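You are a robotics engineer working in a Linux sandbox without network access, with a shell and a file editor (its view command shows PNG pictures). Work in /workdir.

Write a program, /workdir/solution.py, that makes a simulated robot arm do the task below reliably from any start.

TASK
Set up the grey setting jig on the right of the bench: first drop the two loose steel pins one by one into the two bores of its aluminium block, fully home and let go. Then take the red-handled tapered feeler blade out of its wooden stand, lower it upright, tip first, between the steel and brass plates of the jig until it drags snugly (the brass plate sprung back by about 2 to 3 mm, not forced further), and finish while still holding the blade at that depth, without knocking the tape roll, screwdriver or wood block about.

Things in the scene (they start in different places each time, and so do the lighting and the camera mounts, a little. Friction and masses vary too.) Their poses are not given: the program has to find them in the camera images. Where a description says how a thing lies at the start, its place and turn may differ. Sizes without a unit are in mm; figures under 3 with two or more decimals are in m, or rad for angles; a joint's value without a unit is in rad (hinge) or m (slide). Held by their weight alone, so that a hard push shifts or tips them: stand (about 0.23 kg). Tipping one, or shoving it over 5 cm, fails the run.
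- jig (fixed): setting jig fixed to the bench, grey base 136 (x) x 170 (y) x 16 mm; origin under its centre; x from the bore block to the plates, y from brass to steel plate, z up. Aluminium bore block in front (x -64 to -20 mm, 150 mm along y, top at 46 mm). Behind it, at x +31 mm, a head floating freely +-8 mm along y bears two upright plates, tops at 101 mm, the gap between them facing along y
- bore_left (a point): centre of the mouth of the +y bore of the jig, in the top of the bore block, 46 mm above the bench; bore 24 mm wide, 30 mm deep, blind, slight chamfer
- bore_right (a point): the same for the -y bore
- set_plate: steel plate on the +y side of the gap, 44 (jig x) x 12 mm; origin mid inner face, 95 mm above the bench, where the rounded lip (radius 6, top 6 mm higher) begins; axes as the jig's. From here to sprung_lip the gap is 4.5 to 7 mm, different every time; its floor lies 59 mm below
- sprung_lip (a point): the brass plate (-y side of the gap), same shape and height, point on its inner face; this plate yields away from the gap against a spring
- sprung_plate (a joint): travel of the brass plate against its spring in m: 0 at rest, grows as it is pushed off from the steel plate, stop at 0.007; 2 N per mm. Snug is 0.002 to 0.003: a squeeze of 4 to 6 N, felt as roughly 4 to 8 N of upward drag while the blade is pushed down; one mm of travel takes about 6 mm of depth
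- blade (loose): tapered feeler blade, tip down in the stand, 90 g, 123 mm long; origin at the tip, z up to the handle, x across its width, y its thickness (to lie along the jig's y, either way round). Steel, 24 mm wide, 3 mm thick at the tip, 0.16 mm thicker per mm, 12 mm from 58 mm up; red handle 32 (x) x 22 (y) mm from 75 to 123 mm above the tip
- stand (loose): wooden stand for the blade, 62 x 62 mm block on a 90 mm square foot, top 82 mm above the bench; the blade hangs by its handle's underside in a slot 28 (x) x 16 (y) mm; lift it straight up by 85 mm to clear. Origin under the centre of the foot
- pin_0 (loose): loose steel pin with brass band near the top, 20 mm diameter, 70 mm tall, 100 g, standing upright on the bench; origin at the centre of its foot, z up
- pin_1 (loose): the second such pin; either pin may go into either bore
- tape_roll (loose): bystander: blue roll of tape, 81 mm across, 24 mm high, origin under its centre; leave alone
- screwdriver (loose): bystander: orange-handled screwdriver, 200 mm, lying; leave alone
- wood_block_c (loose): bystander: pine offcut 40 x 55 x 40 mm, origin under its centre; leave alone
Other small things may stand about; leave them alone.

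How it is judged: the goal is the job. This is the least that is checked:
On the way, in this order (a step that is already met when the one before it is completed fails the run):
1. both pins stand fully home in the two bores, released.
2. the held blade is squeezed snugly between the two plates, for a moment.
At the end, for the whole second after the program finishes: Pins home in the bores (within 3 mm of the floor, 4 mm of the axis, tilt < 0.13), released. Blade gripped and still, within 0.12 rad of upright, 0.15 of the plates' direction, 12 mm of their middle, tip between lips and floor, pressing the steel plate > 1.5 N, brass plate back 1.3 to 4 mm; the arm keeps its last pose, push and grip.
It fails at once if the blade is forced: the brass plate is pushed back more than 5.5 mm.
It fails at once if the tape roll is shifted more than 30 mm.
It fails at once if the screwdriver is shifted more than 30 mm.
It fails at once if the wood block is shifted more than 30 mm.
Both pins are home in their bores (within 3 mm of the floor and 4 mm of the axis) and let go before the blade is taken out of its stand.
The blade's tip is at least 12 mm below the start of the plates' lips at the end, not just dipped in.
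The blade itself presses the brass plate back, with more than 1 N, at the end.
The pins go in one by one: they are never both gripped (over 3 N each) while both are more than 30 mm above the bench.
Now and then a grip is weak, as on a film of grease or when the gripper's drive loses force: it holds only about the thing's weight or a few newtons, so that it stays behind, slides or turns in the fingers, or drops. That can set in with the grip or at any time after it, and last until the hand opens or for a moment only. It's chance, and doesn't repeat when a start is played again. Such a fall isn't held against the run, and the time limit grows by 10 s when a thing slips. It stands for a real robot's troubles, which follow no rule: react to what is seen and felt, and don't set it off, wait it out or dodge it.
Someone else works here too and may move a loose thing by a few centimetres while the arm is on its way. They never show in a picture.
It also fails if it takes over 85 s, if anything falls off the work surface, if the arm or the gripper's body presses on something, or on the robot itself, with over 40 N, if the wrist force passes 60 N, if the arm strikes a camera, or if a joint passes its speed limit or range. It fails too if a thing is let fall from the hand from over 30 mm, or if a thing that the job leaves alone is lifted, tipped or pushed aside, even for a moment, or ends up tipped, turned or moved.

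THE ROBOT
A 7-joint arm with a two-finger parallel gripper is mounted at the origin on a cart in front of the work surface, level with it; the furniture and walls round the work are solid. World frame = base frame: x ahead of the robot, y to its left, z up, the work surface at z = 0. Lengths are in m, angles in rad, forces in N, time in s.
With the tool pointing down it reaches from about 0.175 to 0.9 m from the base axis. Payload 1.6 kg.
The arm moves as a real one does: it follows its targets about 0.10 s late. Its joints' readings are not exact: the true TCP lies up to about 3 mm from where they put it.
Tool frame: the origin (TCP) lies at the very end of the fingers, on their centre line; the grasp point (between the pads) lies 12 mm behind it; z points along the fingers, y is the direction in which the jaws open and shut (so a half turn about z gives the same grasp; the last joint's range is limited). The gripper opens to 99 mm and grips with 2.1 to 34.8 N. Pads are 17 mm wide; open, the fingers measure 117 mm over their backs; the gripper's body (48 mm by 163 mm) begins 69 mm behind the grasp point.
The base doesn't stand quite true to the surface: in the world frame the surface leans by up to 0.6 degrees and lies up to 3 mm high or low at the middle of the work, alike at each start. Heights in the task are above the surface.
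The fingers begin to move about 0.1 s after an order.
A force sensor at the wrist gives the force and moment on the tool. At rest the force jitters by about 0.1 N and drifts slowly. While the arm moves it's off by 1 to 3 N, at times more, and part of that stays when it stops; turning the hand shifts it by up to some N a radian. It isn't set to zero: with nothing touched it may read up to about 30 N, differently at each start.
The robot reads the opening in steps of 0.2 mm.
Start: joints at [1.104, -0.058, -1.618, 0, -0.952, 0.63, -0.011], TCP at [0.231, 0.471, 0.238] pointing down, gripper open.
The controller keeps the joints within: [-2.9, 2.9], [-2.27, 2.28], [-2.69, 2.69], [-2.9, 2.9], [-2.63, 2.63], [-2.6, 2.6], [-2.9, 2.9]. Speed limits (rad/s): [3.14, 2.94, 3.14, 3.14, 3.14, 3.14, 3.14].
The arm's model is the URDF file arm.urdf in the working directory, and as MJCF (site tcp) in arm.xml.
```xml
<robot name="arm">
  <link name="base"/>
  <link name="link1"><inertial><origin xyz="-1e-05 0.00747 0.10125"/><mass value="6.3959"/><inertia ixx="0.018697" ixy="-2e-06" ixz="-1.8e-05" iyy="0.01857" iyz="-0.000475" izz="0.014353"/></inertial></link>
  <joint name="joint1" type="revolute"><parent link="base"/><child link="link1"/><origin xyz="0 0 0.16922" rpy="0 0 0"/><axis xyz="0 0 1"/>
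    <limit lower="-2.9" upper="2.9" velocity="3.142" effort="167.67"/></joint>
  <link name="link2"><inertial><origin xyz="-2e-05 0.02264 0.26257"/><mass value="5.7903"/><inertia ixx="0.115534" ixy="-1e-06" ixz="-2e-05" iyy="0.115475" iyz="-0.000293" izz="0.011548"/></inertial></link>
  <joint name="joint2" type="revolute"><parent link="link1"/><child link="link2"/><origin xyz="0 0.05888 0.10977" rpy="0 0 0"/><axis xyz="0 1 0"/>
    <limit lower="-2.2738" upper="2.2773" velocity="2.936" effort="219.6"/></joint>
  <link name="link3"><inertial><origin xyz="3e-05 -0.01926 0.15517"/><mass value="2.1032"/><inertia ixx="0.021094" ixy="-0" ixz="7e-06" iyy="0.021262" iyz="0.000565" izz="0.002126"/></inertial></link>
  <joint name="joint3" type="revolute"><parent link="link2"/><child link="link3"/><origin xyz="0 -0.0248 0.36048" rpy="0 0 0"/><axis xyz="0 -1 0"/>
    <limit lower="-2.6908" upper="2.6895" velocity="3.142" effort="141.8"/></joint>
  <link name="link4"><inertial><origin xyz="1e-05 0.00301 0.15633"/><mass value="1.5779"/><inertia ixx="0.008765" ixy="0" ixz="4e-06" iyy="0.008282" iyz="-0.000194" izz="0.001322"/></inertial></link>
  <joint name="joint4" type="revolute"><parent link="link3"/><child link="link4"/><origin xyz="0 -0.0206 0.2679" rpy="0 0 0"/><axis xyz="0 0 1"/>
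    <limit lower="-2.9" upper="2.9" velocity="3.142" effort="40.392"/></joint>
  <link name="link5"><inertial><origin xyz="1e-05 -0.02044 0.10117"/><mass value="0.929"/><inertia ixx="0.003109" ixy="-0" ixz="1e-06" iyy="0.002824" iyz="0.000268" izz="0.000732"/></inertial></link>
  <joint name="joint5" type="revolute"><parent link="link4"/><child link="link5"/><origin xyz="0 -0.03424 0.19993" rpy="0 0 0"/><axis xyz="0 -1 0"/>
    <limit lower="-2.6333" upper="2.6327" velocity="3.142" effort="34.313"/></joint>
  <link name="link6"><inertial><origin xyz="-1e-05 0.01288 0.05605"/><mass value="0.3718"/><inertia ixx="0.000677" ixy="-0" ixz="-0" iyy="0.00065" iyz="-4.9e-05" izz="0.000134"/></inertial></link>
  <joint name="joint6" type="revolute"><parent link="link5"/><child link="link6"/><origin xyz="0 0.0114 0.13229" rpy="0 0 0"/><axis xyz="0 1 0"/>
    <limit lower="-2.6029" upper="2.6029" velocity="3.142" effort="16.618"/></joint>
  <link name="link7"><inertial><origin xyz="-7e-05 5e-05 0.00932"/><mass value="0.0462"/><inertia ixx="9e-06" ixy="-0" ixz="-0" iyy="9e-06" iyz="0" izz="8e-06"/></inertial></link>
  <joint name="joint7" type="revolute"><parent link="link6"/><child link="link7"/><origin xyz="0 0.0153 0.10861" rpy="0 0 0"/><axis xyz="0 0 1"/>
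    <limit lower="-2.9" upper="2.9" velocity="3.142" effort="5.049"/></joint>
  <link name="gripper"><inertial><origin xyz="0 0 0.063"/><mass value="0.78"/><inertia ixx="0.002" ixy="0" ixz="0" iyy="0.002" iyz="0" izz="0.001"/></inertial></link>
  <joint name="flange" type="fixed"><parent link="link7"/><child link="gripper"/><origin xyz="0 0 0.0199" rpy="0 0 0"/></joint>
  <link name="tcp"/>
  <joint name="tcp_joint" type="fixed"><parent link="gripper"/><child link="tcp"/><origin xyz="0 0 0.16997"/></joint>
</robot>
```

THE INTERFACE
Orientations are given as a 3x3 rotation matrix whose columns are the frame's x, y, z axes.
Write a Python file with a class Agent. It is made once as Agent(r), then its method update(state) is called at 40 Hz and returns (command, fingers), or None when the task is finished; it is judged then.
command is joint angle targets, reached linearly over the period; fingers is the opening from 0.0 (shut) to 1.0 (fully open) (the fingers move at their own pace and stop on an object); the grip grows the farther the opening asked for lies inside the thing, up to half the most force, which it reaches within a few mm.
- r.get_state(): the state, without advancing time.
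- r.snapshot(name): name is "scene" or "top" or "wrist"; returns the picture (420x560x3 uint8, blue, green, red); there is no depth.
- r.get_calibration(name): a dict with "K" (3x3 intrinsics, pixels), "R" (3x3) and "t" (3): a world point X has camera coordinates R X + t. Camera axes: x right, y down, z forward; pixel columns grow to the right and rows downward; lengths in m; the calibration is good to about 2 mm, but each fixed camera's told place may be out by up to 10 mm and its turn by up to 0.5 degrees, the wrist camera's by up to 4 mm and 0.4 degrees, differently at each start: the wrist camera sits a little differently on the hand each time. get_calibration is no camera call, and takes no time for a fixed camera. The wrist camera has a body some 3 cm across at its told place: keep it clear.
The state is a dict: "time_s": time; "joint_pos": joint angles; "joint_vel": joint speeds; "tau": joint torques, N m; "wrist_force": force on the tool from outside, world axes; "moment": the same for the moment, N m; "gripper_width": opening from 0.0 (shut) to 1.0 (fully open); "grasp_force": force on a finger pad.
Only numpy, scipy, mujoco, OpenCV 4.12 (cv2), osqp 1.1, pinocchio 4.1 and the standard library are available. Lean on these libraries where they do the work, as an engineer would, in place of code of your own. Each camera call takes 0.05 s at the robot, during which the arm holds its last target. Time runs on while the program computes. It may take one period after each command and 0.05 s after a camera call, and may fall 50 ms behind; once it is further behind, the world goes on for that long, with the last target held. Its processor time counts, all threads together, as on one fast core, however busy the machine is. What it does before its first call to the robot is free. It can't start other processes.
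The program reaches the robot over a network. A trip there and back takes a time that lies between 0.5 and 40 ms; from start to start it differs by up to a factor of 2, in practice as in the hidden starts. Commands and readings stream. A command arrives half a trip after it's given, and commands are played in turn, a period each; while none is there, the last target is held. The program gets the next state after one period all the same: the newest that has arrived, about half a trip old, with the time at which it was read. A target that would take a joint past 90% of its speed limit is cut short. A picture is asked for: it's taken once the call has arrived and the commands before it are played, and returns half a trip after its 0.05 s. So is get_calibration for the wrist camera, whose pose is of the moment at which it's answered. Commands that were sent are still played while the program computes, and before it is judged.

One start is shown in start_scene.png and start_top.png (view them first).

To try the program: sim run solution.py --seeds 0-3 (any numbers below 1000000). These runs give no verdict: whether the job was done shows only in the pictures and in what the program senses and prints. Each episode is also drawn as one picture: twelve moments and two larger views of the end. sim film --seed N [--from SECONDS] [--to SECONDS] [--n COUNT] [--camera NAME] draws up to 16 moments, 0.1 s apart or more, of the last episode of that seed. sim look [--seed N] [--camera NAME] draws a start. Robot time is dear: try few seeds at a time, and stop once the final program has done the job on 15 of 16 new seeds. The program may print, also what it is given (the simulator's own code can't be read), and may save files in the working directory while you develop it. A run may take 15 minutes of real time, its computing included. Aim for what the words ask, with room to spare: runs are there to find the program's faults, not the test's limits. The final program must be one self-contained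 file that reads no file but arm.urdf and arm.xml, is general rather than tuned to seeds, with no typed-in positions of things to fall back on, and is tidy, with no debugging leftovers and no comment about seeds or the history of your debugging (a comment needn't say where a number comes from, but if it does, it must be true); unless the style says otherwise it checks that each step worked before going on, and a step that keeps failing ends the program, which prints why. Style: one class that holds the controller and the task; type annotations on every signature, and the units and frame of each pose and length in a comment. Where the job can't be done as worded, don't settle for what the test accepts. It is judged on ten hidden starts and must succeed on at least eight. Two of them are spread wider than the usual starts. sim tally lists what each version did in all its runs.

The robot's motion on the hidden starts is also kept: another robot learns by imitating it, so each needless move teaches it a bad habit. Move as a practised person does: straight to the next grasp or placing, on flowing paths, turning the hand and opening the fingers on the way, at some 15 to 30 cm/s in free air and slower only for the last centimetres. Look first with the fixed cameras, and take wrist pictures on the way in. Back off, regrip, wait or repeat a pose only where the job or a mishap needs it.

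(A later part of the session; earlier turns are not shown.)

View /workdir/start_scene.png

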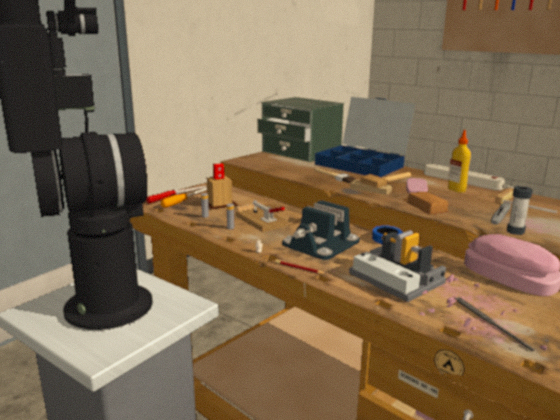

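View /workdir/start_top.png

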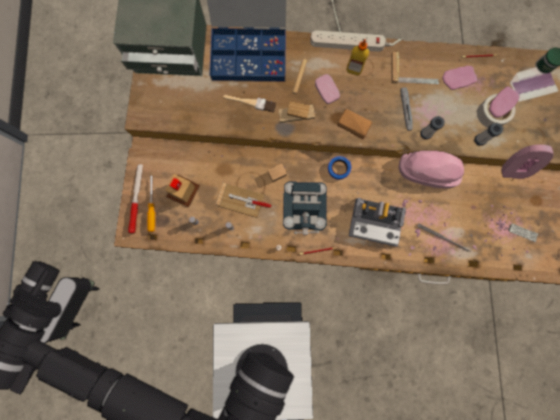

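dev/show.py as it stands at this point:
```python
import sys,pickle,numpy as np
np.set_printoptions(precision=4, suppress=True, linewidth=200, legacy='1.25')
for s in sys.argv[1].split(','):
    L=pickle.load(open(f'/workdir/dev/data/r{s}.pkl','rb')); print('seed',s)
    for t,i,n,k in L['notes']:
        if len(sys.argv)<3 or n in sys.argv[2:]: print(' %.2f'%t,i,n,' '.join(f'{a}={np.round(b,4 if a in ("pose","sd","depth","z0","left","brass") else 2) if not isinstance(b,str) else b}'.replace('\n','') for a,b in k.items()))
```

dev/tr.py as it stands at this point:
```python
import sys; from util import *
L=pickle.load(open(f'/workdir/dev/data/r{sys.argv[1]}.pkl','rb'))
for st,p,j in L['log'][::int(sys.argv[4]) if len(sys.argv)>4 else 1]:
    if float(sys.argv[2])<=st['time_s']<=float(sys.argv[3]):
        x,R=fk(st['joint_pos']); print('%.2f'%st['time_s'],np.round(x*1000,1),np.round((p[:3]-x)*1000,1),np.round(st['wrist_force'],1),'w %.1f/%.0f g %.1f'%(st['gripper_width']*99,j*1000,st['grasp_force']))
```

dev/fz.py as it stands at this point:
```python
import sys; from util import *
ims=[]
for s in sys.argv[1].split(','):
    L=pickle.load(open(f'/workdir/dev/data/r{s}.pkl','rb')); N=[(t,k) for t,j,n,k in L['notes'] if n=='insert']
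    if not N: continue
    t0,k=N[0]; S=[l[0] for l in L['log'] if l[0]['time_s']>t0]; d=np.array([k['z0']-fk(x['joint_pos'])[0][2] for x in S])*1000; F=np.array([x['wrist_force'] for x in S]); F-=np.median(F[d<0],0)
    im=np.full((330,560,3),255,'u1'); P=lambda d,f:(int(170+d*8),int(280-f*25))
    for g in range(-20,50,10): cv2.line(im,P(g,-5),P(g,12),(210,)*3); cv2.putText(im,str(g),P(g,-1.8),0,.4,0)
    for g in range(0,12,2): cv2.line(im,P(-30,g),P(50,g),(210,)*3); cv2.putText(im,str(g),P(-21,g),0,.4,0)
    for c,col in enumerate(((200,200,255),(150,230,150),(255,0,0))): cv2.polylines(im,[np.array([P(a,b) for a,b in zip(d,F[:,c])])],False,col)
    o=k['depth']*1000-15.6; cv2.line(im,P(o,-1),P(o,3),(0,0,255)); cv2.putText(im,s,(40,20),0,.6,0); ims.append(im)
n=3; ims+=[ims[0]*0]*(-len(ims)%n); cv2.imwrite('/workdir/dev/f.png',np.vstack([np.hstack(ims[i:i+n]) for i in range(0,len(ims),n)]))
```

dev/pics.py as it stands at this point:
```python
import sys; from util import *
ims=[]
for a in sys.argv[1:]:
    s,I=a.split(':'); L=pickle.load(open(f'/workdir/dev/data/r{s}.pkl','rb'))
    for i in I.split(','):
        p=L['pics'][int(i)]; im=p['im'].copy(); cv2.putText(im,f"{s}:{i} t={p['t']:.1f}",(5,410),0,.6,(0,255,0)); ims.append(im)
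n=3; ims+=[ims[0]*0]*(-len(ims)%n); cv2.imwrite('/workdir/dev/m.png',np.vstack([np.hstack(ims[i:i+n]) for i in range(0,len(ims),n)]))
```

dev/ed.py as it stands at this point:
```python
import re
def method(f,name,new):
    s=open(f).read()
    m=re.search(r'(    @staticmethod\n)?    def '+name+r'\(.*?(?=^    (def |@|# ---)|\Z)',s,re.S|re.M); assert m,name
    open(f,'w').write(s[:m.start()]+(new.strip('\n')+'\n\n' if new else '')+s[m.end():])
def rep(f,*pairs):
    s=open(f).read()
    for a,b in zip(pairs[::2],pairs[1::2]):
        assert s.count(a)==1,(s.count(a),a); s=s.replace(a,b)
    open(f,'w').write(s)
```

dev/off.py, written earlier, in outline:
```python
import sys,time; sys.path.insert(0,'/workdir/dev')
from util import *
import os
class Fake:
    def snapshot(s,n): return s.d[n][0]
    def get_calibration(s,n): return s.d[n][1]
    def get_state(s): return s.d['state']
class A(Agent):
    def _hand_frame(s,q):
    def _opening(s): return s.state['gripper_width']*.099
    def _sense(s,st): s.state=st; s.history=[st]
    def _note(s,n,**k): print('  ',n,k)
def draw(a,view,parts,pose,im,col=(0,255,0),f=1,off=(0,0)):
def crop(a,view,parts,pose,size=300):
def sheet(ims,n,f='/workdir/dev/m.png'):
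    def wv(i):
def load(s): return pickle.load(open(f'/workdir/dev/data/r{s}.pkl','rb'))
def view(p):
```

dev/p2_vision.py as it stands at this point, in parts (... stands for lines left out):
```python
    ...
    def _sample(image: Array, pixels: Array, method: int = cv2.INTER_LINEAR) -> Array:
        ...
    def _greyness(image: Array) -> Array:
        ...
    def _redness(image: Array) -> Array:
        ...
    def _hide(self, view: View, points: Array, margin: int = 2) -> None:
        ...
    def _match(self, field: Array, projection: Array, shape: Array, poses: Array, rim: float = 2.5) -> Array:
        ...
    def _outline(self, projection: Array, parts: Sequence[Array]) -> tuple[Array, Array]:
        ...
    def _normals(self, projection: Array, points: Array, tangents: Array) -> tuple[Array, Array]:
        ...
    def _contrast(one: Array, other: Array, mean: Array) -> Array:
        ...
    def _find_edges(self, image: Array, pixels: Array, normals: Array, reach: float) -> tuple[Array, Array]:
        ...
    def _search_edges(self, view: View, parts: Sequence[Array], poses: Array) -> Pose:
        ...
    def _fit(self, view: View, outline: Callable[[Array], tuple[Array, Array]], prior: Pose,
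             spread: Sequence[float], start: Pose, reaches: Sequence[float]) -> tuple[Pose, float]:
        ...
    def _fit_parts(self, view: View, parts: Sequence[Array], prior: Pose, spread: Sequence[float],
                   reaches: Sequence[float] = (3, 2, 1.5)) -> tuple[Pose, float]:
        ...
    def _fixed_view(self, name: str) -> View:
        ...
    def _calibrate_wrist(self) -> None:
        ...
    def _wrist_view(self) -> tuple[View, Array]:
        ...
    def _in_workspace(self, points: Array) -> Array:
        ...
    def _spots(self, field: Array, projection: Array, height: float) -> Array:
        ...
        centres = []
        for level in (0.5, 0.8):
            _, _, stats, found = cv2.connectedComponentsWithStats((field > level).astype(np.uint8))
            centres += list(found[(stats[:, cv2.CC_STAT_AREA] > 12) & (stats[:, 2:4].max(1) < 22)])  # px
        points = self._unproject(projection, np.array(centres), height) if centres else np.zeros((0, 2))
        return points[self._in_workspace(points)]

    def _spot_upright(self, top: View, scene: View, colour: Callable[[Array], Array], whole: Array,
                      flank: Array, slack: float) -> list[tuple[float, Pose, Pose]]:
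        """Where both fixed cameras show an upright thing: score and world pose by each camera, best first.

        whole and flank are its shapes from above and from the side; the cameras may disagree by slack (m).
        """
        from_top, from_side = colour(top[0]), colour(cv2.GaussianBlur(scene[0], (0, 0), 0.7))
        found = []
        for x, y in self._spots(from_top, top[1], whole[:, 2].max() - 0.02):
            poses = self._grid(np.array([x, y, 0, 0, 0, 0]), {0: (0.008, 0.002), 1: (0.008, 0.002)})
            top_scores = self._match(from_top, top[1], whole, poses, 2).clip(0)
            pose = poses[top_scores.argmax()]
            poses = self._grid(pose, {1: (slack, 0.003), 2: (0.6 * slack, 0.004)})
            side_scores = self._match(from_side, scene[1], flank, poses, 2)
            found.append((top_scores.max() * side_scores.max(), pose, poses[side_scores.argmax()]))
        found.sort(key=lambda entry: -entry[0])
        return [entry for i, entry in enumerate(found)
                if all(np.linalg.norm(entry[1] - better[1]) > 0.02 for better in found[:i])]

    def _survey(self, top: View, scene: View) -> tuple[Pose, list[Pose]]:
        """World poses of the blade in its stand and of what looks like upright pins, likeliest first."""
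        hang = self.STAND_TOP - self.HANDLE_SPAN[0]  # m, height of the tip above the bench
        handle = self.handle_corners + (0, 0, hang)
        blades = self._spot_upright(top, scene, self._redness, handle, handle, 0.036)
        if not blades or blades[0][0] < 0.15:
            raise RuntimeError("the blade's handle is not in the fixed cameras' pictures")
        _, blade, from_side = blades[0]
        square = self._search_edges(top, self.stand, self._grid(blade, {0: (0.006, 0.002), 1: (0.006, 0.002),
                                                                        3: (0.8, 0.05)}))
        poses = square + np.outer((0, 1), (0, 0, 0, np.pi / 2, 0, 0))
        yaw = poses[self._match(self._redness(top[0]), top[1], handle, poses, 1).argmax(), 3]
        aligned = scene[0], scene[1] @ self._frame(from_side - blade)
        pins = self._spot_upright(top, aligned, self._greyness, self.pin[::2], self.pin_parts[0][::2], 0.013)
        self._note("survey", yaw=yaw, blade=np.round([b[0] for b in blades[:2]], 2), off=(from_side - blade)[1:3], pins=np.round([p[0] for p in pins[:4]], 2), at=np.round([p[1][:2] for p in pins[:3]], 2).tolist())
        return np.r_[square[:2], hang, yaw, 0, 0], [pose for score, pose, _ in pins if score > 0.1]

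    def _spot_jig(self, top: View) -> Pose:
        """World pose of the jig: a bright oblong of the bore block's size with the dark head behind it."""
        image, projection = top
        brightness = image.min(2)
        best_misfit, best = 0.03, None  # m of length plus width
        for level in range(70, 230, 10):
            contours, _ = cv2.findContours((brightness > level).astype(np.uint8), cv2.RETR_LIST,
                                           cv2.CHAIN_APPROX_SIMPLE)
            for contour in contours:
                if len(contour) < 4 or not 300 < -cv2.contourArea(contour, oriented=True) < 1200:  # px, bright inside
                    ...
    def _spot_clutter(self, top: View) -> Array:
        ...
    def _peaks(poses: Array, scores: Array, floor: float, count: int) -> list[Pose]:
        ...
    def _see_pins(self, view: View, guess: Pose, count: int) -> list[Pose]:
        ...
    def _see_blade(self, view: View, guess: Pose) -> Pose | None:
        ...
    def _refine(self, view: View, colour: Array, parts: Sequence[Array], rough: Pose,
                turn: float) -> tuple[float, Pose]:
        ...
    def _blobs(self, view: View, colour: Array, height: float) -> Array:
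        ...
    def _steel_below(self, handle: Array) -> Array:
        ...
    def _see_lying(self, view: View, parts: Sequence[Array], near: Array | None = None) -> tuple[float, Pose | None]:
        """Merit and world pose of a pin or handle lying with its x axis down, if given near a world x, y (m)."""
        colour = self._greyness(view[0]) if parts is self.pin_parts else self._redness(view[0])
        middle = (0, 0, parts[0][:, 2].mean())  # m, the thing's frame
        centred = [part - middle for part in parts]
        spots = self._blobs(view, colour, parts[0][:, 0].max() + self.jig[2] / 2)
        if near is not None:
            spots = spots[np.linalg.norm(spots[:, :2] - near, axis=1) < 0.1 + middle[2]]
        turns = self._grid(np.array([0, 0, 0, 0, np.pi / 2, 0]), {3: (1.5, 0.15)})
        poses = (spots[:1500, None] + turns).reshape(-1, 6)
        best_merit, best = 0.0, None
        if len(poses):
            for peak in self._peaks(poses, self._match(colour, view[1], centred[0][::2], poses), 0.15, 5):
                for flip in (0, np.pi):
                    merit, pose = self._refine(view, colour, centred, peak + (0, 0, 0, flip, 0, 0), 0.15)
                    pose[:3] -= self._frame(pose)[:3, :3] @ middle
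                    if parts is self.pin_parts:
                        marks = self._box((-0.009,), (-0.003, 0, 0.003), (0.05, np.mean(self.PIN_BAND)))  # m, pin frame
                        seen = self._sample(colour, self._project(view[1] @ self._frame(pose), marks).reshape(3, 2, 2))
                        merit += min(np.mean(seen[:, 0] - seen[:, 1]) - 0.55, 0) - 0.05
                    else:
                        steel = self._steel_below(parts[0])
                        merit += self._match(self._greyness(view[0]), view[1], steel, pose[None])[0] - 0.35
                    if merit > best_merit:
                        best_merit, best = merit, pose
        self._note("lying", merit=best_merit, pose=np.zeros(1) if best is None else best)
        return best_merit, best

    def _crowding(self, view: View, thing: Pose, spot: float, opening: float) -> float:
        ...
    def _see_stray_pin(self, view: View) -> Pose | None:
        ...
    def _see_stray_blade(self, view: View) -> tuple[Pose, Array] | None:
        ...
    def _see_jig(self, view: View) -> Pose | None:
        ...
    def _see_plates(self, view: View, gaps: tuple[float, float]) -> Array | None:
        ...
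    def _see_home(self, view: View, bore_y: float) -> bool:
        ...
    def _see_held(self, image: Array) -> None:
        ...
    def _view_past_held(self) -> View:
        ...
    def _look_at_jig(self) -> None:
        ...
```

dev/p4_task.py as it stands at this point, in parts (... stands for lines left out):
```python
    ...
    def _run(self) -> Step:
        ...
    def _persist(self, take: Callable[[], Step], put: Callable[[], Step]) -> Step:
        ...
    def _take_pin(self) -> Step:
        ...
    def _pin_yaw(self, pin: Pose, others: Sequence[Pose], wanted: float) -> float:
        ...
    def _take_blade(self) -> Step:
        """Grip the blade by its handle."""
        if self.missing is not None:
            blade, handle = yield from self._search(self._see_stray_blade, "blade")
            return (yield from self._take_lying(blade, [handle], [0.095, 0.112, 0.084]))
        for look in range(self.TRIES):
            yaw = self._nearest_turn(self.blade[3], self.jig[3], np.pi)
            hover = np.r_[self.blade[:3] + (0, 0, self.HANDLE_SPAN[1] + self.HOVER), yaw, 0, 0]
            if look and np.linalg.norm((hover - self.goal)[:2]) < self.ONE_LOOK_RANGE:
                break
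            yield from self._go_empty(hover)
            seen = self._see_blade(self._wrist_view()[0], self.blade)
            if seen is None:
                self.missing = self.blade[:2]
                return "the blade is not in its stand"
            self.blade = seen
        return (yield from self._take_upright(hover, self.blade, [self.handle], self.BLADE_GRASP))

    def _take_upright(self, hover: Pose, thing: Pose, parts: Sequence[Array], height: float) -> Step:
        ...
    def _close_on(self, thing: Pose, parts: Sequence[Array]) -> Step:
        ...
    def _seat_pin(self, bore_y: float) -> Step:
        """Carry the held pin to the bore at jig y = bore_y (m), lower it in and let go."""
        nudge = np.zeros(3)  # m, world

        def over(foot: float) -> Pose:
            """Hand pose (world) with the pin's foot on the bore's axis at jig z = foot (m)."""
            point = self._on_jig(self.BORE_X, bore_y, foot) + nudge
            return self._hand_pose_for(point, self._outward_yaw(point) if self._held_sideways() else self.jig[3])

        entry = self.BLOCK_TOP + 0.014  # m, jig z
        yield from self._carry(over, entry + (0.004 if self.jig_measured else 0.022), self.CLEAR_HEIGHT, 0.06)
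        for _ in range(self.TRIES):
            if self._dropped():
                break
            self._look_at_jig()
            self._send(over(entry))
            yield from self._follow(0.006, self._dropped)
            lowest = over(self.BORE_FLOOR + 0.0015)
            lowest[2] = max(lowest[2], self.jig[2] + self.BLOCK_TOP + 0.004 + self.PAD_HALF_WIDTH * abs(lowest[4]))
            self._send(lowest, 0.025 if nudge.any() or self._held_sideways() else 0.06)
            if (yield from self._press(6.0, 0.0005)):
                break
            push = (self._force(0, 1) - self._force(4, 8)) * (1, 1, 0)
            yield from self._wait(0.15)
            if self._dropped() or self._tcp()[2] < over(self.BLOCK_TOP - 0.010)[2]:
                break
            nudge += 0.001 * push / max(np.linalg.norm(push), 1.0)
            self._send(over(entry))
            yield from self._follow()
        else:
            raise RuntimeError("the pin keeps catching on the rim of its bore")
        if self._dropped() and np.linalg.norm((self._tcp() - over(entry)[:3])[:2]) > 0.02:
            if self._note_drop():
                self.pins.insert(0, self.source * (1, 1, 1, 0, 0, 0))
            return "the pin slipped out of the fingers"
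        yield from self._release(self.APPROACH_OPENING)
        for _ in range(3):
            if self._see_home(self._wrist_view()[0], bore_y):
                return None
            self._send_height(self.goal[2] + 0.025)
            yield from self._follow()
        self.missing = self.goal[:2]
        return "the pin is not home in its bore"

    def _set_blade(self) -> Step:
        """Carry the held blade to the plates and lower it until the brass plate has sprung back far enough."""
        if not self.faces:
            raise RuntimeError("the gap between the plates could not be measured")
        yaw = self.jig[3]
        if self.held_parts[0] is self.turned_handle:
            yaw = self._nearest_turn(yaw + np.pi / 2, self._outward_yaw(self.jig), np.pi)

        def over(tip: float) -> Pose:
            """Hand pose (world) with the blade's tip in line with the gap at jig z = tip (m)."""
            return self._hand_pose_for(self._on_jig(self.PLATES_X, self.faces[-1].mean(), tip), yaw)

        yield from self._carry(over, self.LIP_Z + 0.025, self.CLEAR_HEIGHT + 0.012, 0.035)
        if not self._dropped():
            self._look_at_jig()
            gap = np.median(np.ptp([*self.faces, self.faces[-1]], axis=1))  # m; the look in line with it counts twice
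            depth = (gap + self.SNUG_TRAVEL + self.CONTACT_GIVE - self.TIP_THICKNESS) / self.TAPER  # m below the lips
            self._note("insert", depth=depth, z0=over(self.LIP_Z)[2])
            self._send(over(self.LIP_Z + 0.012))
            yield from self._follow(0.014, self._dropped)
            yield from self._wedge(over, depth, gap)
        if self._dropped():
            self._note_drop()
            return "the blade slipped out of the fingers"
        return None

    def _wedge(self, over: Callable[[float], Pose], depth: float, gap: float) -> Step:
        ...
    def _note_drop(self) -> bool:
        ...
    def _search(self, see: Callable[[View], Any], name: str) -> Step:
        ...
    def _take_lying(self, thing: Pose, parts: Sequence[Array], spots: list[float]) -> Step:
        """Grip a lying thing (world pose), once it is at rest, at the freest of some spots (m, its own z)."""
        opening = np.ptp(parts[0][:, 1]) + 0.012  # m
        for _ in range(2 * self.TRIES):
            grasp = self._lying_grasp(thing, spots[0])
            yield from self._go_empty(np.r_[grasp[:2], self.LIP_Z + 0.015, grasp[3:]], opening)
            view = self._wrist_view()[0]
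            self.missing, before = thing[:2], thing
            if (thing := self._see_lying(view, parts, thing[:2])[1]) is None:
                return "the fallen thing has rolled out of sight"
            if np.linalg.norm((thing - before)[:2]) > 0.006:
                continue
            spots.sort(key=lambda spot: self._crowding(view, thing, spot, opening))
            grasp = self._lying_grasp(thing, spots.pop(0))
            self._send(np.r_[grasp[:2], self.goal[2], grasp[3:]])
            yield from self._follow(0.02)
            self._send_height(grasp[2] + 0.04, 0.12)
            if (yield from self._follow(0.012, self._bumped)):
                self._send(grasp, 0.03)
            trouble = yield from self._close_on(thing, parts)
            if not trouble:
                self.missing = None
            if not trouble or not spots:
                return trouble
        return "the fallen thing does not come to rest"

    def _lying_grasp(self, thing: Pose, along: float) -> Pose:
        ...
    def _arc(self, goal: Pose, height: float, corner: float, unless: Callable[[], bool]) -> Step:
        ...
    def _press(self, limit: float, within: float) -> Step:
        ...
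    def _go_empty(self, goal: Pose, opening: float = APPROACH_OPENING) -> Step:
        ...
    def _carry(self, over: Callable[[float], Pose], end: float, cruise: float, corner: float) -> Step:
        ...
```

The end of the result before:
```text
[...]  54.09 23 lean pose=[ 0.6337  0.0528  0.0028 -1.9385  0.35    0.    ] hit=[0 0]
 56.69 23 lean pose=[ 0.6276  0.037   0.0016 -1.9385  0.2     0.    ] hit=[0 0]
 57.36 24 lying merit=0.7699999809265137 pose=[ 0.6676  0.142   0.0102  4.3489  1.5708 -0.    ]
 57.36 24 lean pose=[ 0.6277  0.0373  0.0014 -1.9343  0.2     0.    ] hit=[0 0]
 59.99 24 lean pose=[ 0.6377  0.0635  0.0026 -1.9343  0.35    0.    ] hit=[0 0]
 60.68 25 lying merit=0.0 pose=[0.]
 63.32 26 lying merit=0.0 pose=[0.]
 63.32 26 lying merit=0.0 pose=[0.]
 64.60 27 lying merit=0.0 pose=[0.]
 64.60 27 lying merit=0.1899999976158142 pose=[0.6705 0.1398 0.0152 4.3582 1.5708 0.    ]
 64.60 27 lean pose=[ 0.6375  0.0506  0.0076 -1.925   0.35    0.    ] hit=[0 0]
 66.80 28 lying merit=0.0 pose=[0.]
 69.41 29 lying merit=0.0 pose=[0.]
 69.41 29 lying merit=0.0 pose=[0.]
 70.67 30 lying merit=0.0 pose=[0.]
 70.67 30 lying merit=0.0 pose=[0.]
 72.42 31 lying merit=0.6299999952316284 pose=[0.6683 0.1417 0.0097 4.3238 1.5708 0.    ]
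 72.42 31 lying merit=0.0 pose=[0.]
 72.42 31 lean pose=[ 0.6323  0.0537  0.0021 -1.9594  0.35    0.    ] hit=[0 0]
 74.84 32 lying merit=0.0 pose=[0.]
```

```bash
cd /workdir/dev; python3 show.py 12,15 held jig plates | cut -c1-140 | awk '$1>38||/seed/'; python3 tr.py 16 41.5 42 2; python3 fz.py 12,15; python3 pics.py 12:17,22,-2 15:22,23,-2 16:18,19,25; python3 -c "
import cv2,numpy as np; cv2.imwrite('m.png',np.vstack([cv2.imread('m.png'),cv2.imread('f.png')]))"
```

View /workdir/dev/m.png

```text
seed 12
 39.90 19 held support=0.8 pose=[-0.094   0.0003 -0.0093  0.      1.3718 -0.    ] d=[ 0.94  0.31  0.91  0.    0.91 -0.  ]
 42.82 20 held support=0.9 pose=[-0.0936  0.0003 -0.0086  0.      1.3748 -0.    ] d=[ 0.38 -0.06  0.7   0.    3.02 -0.  ]
 42.82 20 jig support=0.94 pose=[ 0.5278 -0.4098 -0.0013 -0.19    0.      0.    ] d=[ 2.39  0.66  2.07  3.08  0.   -0.  ]
 42.82 20 plates sup=[0.68 0.87] faces=[-3.08 -7.46] gap=4.38 brass=[-0.0012 -0.0132 -0.0003  0.0003 -0.      0.0025]
 44.91 21 held support=0.8 pose=[-0.0937  0.0003 -0.0083  0.      1.3771 -0.    ] d=[-0.15  0.08  0.27  0.    2.3  -0.  ]
 44.91 21 jig support=0.0 pose=[ 0.5248 -0.4128 -0.0058 -0.205   0.      0.    ] d=[ -3.   -3.   -4.5 -15.    0.    0. ]
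 47.10 22 held support=0.76 pose=[-0.0939  0.0004 -0.0082  0.      1.38   -0.    ] d=[-0.2   0.04  0.09  0.    2.91 -0.  ]
 47.10 22 plates sup=[0.04 0.01] faces=[-11.03 -17.98] gap=6.96 brass=[ 0.    -0.024 -0.     0.     0.    -0.   ]
seed 15
 43.27 20 held support=0.92 pose=[-0.0855  0.0002 -0.0369  0.      1.0823 -0.    ] d=[ 0.53  0.21  3.38  0.   11.95 -0.  ]
 46.68 21 held support=0.93 pose=[-0.0859  0.0002 -0.0362  0.      1.0915 -0.    ] d=[-0.43 -0.05  0.76  0.    9.26 -0.  ]
 46.68 21 jig support=0.95 pose=[ 0.534  -0.3993 -0.0031 -0.2722  0.      0.    ] d=[ 4.15 -2.49 -0.65 12.01  0.    0.  ]
 46.68 21 plates sup=[0.51 0.83] faces=[6.32 0.01] gap=6.31 brass=[-0.0009 -0.0058 -0.0002 -0.     -0.      0.0018]
 48.45 22 held support=0.87 pose=[-0.0862  0.0002 -0.0358  0.      1.0947 -0.    ] d=[-0.25  0.05  0.36  0.    3.23 -0.  ]
 48.45 22 jig support=0.33 pose=[ 0.533  -0.3971 -0.0063 -0.273   0.      0.    ] d=[-0.93  2.18 -3.17 -0.81 -0.    0.  ]
 50.82 23 held support=0.92 pose=[-0.0865  0.0003 -0.0357  0.      1.0984 -0.    ] d=[-0.26  0.05  0.09  0.    3.62 -0.  ]
 50.82 23 plates sup=[0.05 0.12] faces=[-0.95 -8.53] gap=7.58 brass=[-0.     -0.0145  0.     -0.     -0.      0.    ]
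41.52 [634.2  53.4  35. ] [-0.6 -0.1 -4.6] [3.3 8.2 6.1] w 44.0/44 g 0.0
41.58 [634.   53.5  33.3] [-0.4 -0.1 -4.4] [3.2 8.7 6. ] w 44.0/44 g 0.0
41.62 [633.9  53.6  31.6] [-0.2 -0.2 -4.1] [3.1 8.4 5.5] w 44.0/44 g 0.0
41.67 [633.7  53.6  29.9] [-0.1 -0.3 -4. ] [3.6 8.7 5.6] w 44.0/44 g 0.0
41.73 [633.6  53.7  28.3] [-0.  -0.4 -3.9] [3.6 8.5 6. ] w 44.0/44 g 0.0
41.77 [633.6  53.8  26.8] [ 0.  -0.4 -3.8] [3.5 8.3 5.7] w 44.0/44 g 0.0
41.83 [633.6  53.8  25.3] [ 0.  -0.5 -3.9] [2.8 8.6 5.7] w 44.0/44 g 0.0
41.88 [633.6  53.8  23.8] [ 0.  -0.5 -3.9] [3.  8.1 5.9] w 44.0/44 g 0.0
41.92 [633.6  53.7  22.3] [ 0.  -0.4 -3.9] [3.7 8.2 6.2] w 44.0/44 g 0.0
41.98 [633.7  53.6  20.9] [-0.  -0.3 -3.9] [3.3 8.7 6.1] w 44.0/44 g 0.0
```

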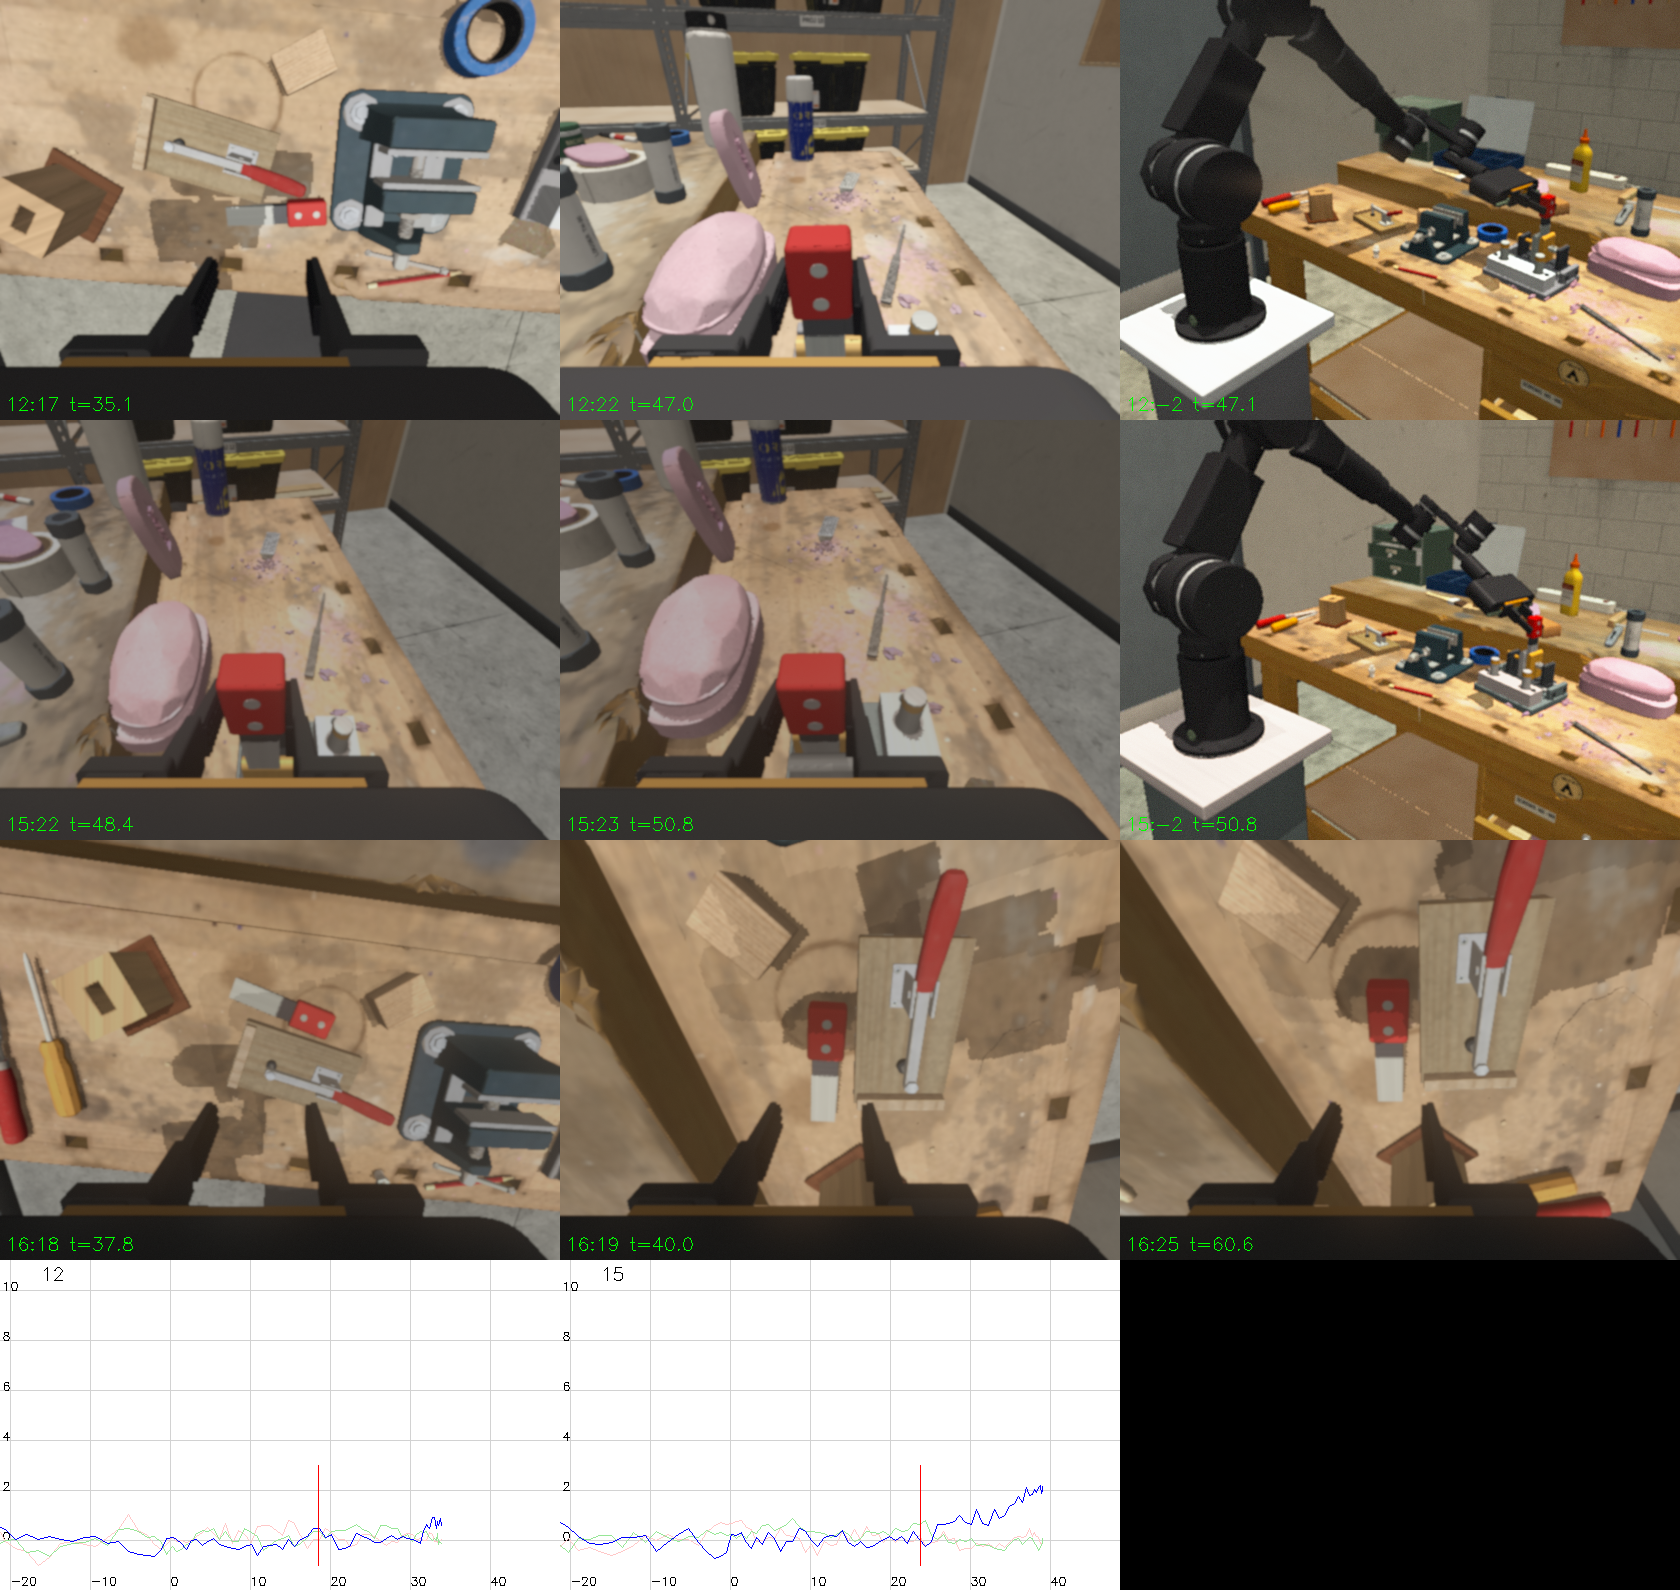

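```bash
cd /workdir/dev; python3 - <<'E'
from ed import *
f='p2_vision.py'
method(f,'_spots','''
    def _spots(self, field: Array, projection: Array, height: float, largest: int) -> Array:
        """x, y (m, world, taken at z = height) of the patches up to largest (px) across in a top picture's field."""
        pixels = [np.zeros(2)]
        for level in (0.5, 0.8):
            _, labels, stats, centres = cv2.connectedComponentsWithStats((field > level).astype(np.uint8))
            size = stats[:, 2:4].max(1)  # px
            pixels += list(centres[(stats[:, cv2.CC_STAT_AREA] > 12) & (size < 22)])
        pixels += list(4 * np.argwhere(((size >= 22) & (size < largest))[labels[::4, ::4]])[:, ::-1])
        points = self._unproject(projection, np.array(pixels), height)
        return points[self._in_workspace(points)]
''')
method(f,'_spot_upright','''
    def _spot_upright(self, top: View, scene: View, whole: Array, flank: Array, largest: int,
                      slack: float) -> list[tuple[float, Pose, Pose]]:
        """Where colour fields of both fixed cameras show an upright thing: score and world pose by each, best first.

        whole and flank are its shapes from above and from the side. From above it may merge into a patch up to
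        largest (px) across. The cameras may disagree by slack (m).
        """
        found = []
        for x, y in self._spots(*top, whole[:, 2].max() - 0.02, largest):
            poses = self._grid(np.array([x, y, 0, 0, 0, 0]), {0: (0.008, 0.002), 1: (0.008, 0.002)})
            top_scores = self._match(*top, whole, poses, 2).clip(0)
            pose = poses[top_scores.argmax()]
            poses = self._grid(pose, {1: (slack, 0.003), 2: (0.6 * slack, 0.004)})
            side_scores = self._match(*scene, flank, poses, 3)
            found.append((top_scores.max() * side_scores.max(), pose, poses[side_scores.argmax()]))
        found.sort(key=lambda entry: -entry[0])
        return [entry for i, entry in enumerate(found)
                if all(np.linalg.norm(entry[1] - better[1]) > 0.02 for better in found[:i])]
''')
method(f,'_survey','''
    def _survey(self, top: View, scene: View) -> tuple[Pose, list[Pose]]:
        """World poses of the blade in its stand and of what looks like upright pins, likeliest first."""
        side = cv2.GaussianBlur(scene[0], (0, 0), 0.7)
        hang = self.STAND_TOP - self.HANDLE_SPAN[0]  # m, height of the tip above the bench
        handle, red = self.handle_corners + (0, 0, hang), (self._redness(top[0]), top[1])
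        blades = self._spot_upright(red, (self._redness(side), scene[1]), handle, handle, 80, 0.036)
        if not blades or blades[0][0] < 0.15:
            raise RuntimeError("the blade's handle is not in the fixed cameras' pictures")
        _, by_top, by_side = blades[0]
        stand = self._search_edges(top, self.stand,
                                   self._grid(by_top, {0: (0.006, 0.002), 1: (0.006, 0.002), 3: (0.8, 0.05)}))
        poses = stand + np.outer((0, 1), (0, 0, 0, np.pi / 2, 0, 0))
        yaw = poses[self._match(*red, handle, poses, 1).argmax(), 3]

        dull = np.clip(2.5 - 2 * side[..., 2] / cv2.blur(side[..., 2], (31, 31)), 0.3, 1)  # flanks darker than wood
        flanks = self._greyness(side) * dull, scene[1] @ self._frame(by_side - by_top)
        pins = self._spot_upright((self._greyness(top[0]), top[1]), flanks, self.pin[::2], self.pin_parts[0][::2],
                                  22, 0.013)
        self._note("survey", yaw=yaw, blade=np.round([b[0] for b in blades[:2]], 2), pins=np.round([p[0] for p in pins[:4]], 2), at=np.round([p[1][:2] for p in pins[:3]], 2).tolist())
        return np.r_[stand[:2], hang, yaw, 0, 0], [pose for score, pose, _ in pins if score > 0.08]
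''')
rep(f,'''        colour = self._greyness(view[0]) if parts is self.pin_parts else self._redness(view[0])
''','''        if parts is self.pin_parts:
            colour = self._greyness(view[0])
        else:  # closing fills the handle's rivets
            colour = cv2.morphologyEx(np.nan_to_num(self._redness(view[0])), cv2.MORPH_CLOSE, np.ones((15, 15)))
''')
f='p4_task.py'
rep(f,'''        if self._dropped():
            self._note_drop()
            return "the blade slipped out of the fingers"
        return None
''','''        if not self._dropped():
            return None
        self._note_drop()
        if np.linalg.norm((self._tcp() - over(self.LIP_Z)[:3])[:2]) < 0.01:  # it has fallen between the plates
            depth = (np.ptp(self.faces[-1]) + 0.001 - self.TIP_THICKNESS) / self.TAPER
            self.blade = np.r_[self._on_jig(self.PLATES_X, self.faces[-1].mean(), self.LIP_Z - depth), self.jig[3:]]
            self.missing = None
        return "the blade slipped out of the fingers"
''','"the blade is not in its stand"','"the blade does not stand where it was expected"',
'''            grasp = self._lying_grasp(thing, spots.pop(0))
''','''            grasp = self._lying_grasp(thing, spots.pop(0))
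            grasp[:3] += sidesteps.pop(0) * self._frame(grasp)[:3, 1]
''','''        for _ in range(2 * self.TRIES):
''','''        sidesteps = [0.0, 0.0045, -0.0045, 0.0]  # m along hand y, to slip a finger past whatever lies beside it
        for _ in range(2 * self.TRIES):
''')
E
cd ..; mkdir -p dev/looks; for s in $(seq 200 259); do for c in top scene; do mv $(sim look --seed $s --camera $c | cut -d' ' -f2) dev/looks/${c}_$s.png; done; done
cat > dev/t.py <<'E'
from off import *
ref=pickle.load(open('dev/data/start_007.pkl','rb')); sift=cv2.SIFT_create(); bf=cv2.BFMatcher(); N=[]; a._note=lambda n,**k:N.append(k); ims=[]
F={c:sift.detectAndCompute(ref[c][0],None) for c in ('top','scene')}
def v(c,s):
    im=cv2.imread(f'dev/looks/{c}_{s}.png'); m=np.zeros(im.shape[:2],'u1'); m[(30 if c=='top' else 150):330,130:]=1; k,d=sift.detectAndCompute(im,m); M_=[x for x,y in bf.knnMatch(F[c][1],d,k=2) if x.distance<.75*y.distance]
    H=cv2.estimateAffine2D(np.float32([F[c][0][x.queryIdx].pt for x in M_]),np.float32([k[x.trainIdx].pt for x in M_]),ransacReprojThreshold=2)[0]; C=ref[c][1]
    return im.astype('f4'),np.vstack([H,[0,0,1]])@C['K']@np.c_[C['R'],C['t']]
def views():
    for s in range(18):
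        r.d=pickle.load(open(f'dev/data/start_{s:03d}.pkl','rb')); yield s,a._fixed_view('top'),a._fixed_view('scene')
    for s in range(200,260): yield s,v('top',s),v('scene',s)
for s,top,scene in views():
    try: J=a._spot_jig(top); b,p=a._survey(top,scene)
    except RuntimeError as e: print(s,e); continue
    k=N[-1]; sc=np.r_[k['pins'],0,0]
    if sc[1]<1.5*sc[2] or sc[1]<.2 or k['blade'][0]<1.5*k['blade'][1]: print(s,k)
    im=top[0].astype('u1').copy(); draw(a,top,[a.block_top,a.plate],J,im); draw(a,top,[a.handle_corners*[2,1,1]],b,im)
    for q in p[:2]: cv2.circle(im,tuple(a._project(top[1],q[None,:3]+[0,0,.06])[0].astype(int).tolist()),9,(255,255,0))
    o=a._project(top[1],np.array([[.76,.5,0]]))[0].astype(int); ims.append(im[o[1]:o[1]+130,o[0]:o[0]+310])
sheet(ims,6)
E
python3 dev/t.py
```

View /workdir/dev/m.png

```text
17 {'yaw': np.float64(-0.05), 'blade': array([0.75, 0.08], dtype=float32), 'pins': array([0.28, 0.26, 0.25, 0.12], dtype=float32), 'at': [[0.43, -0.01], [0.39, -0.06], [0.47, 0.17]]}
205 the blade's handle is not in the fixed cameras' pictures
208 {'yaw': np.float64(-0.5), 'blade': array([0.68, 0.03], dtype=float32), 'pins': array([0.43, 0.38, 0.38, 0.07], dtype=float32), 'at': [[0.41, 0.2], [0.44, -0.01], [0.4, -0.06]]}
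214 {'yaw': np.float64(-0.5), 'blade': array([0.64, 0.03], dtype=float32), 'pins': array([0.36, 0.32, 0.32, 0.07], dtype=float32), 'at': [[0.45, -0.0], [0.4, -0.06], [0.51, 0.16]]}
235 {'yaw': np.float64(-0.5), 'blade': array([0.76, 0.03], dtype=float32), 'pins': array([0.2 , 0.17, 0.05, 0.03], dtype=float32), 'at': [[0.43, 0.07], [0.46, 0.29], [0.72, -0.27]]}
241 {'yaw': np.float64(-0.25), 'blade': array([0.88, 0.01], dtype=float32), 'pins': array([0.2 , 0.18, 0.07, 0.07], dtype=float32), 'at': [[0.44, -0.01], [0.43, 0.09], [0.67, -0.27]]}
253 {'yaw': np.float64(0.0), 'blade': array([0.62, 0.01], dtype=float32), 'pins': array([0.27, 0.19, 0.16, 0.1 ], dtype=float32), 'at': [[0.49, 0.09], [0.44, -0.01], [0.4, -0.07]]}
```

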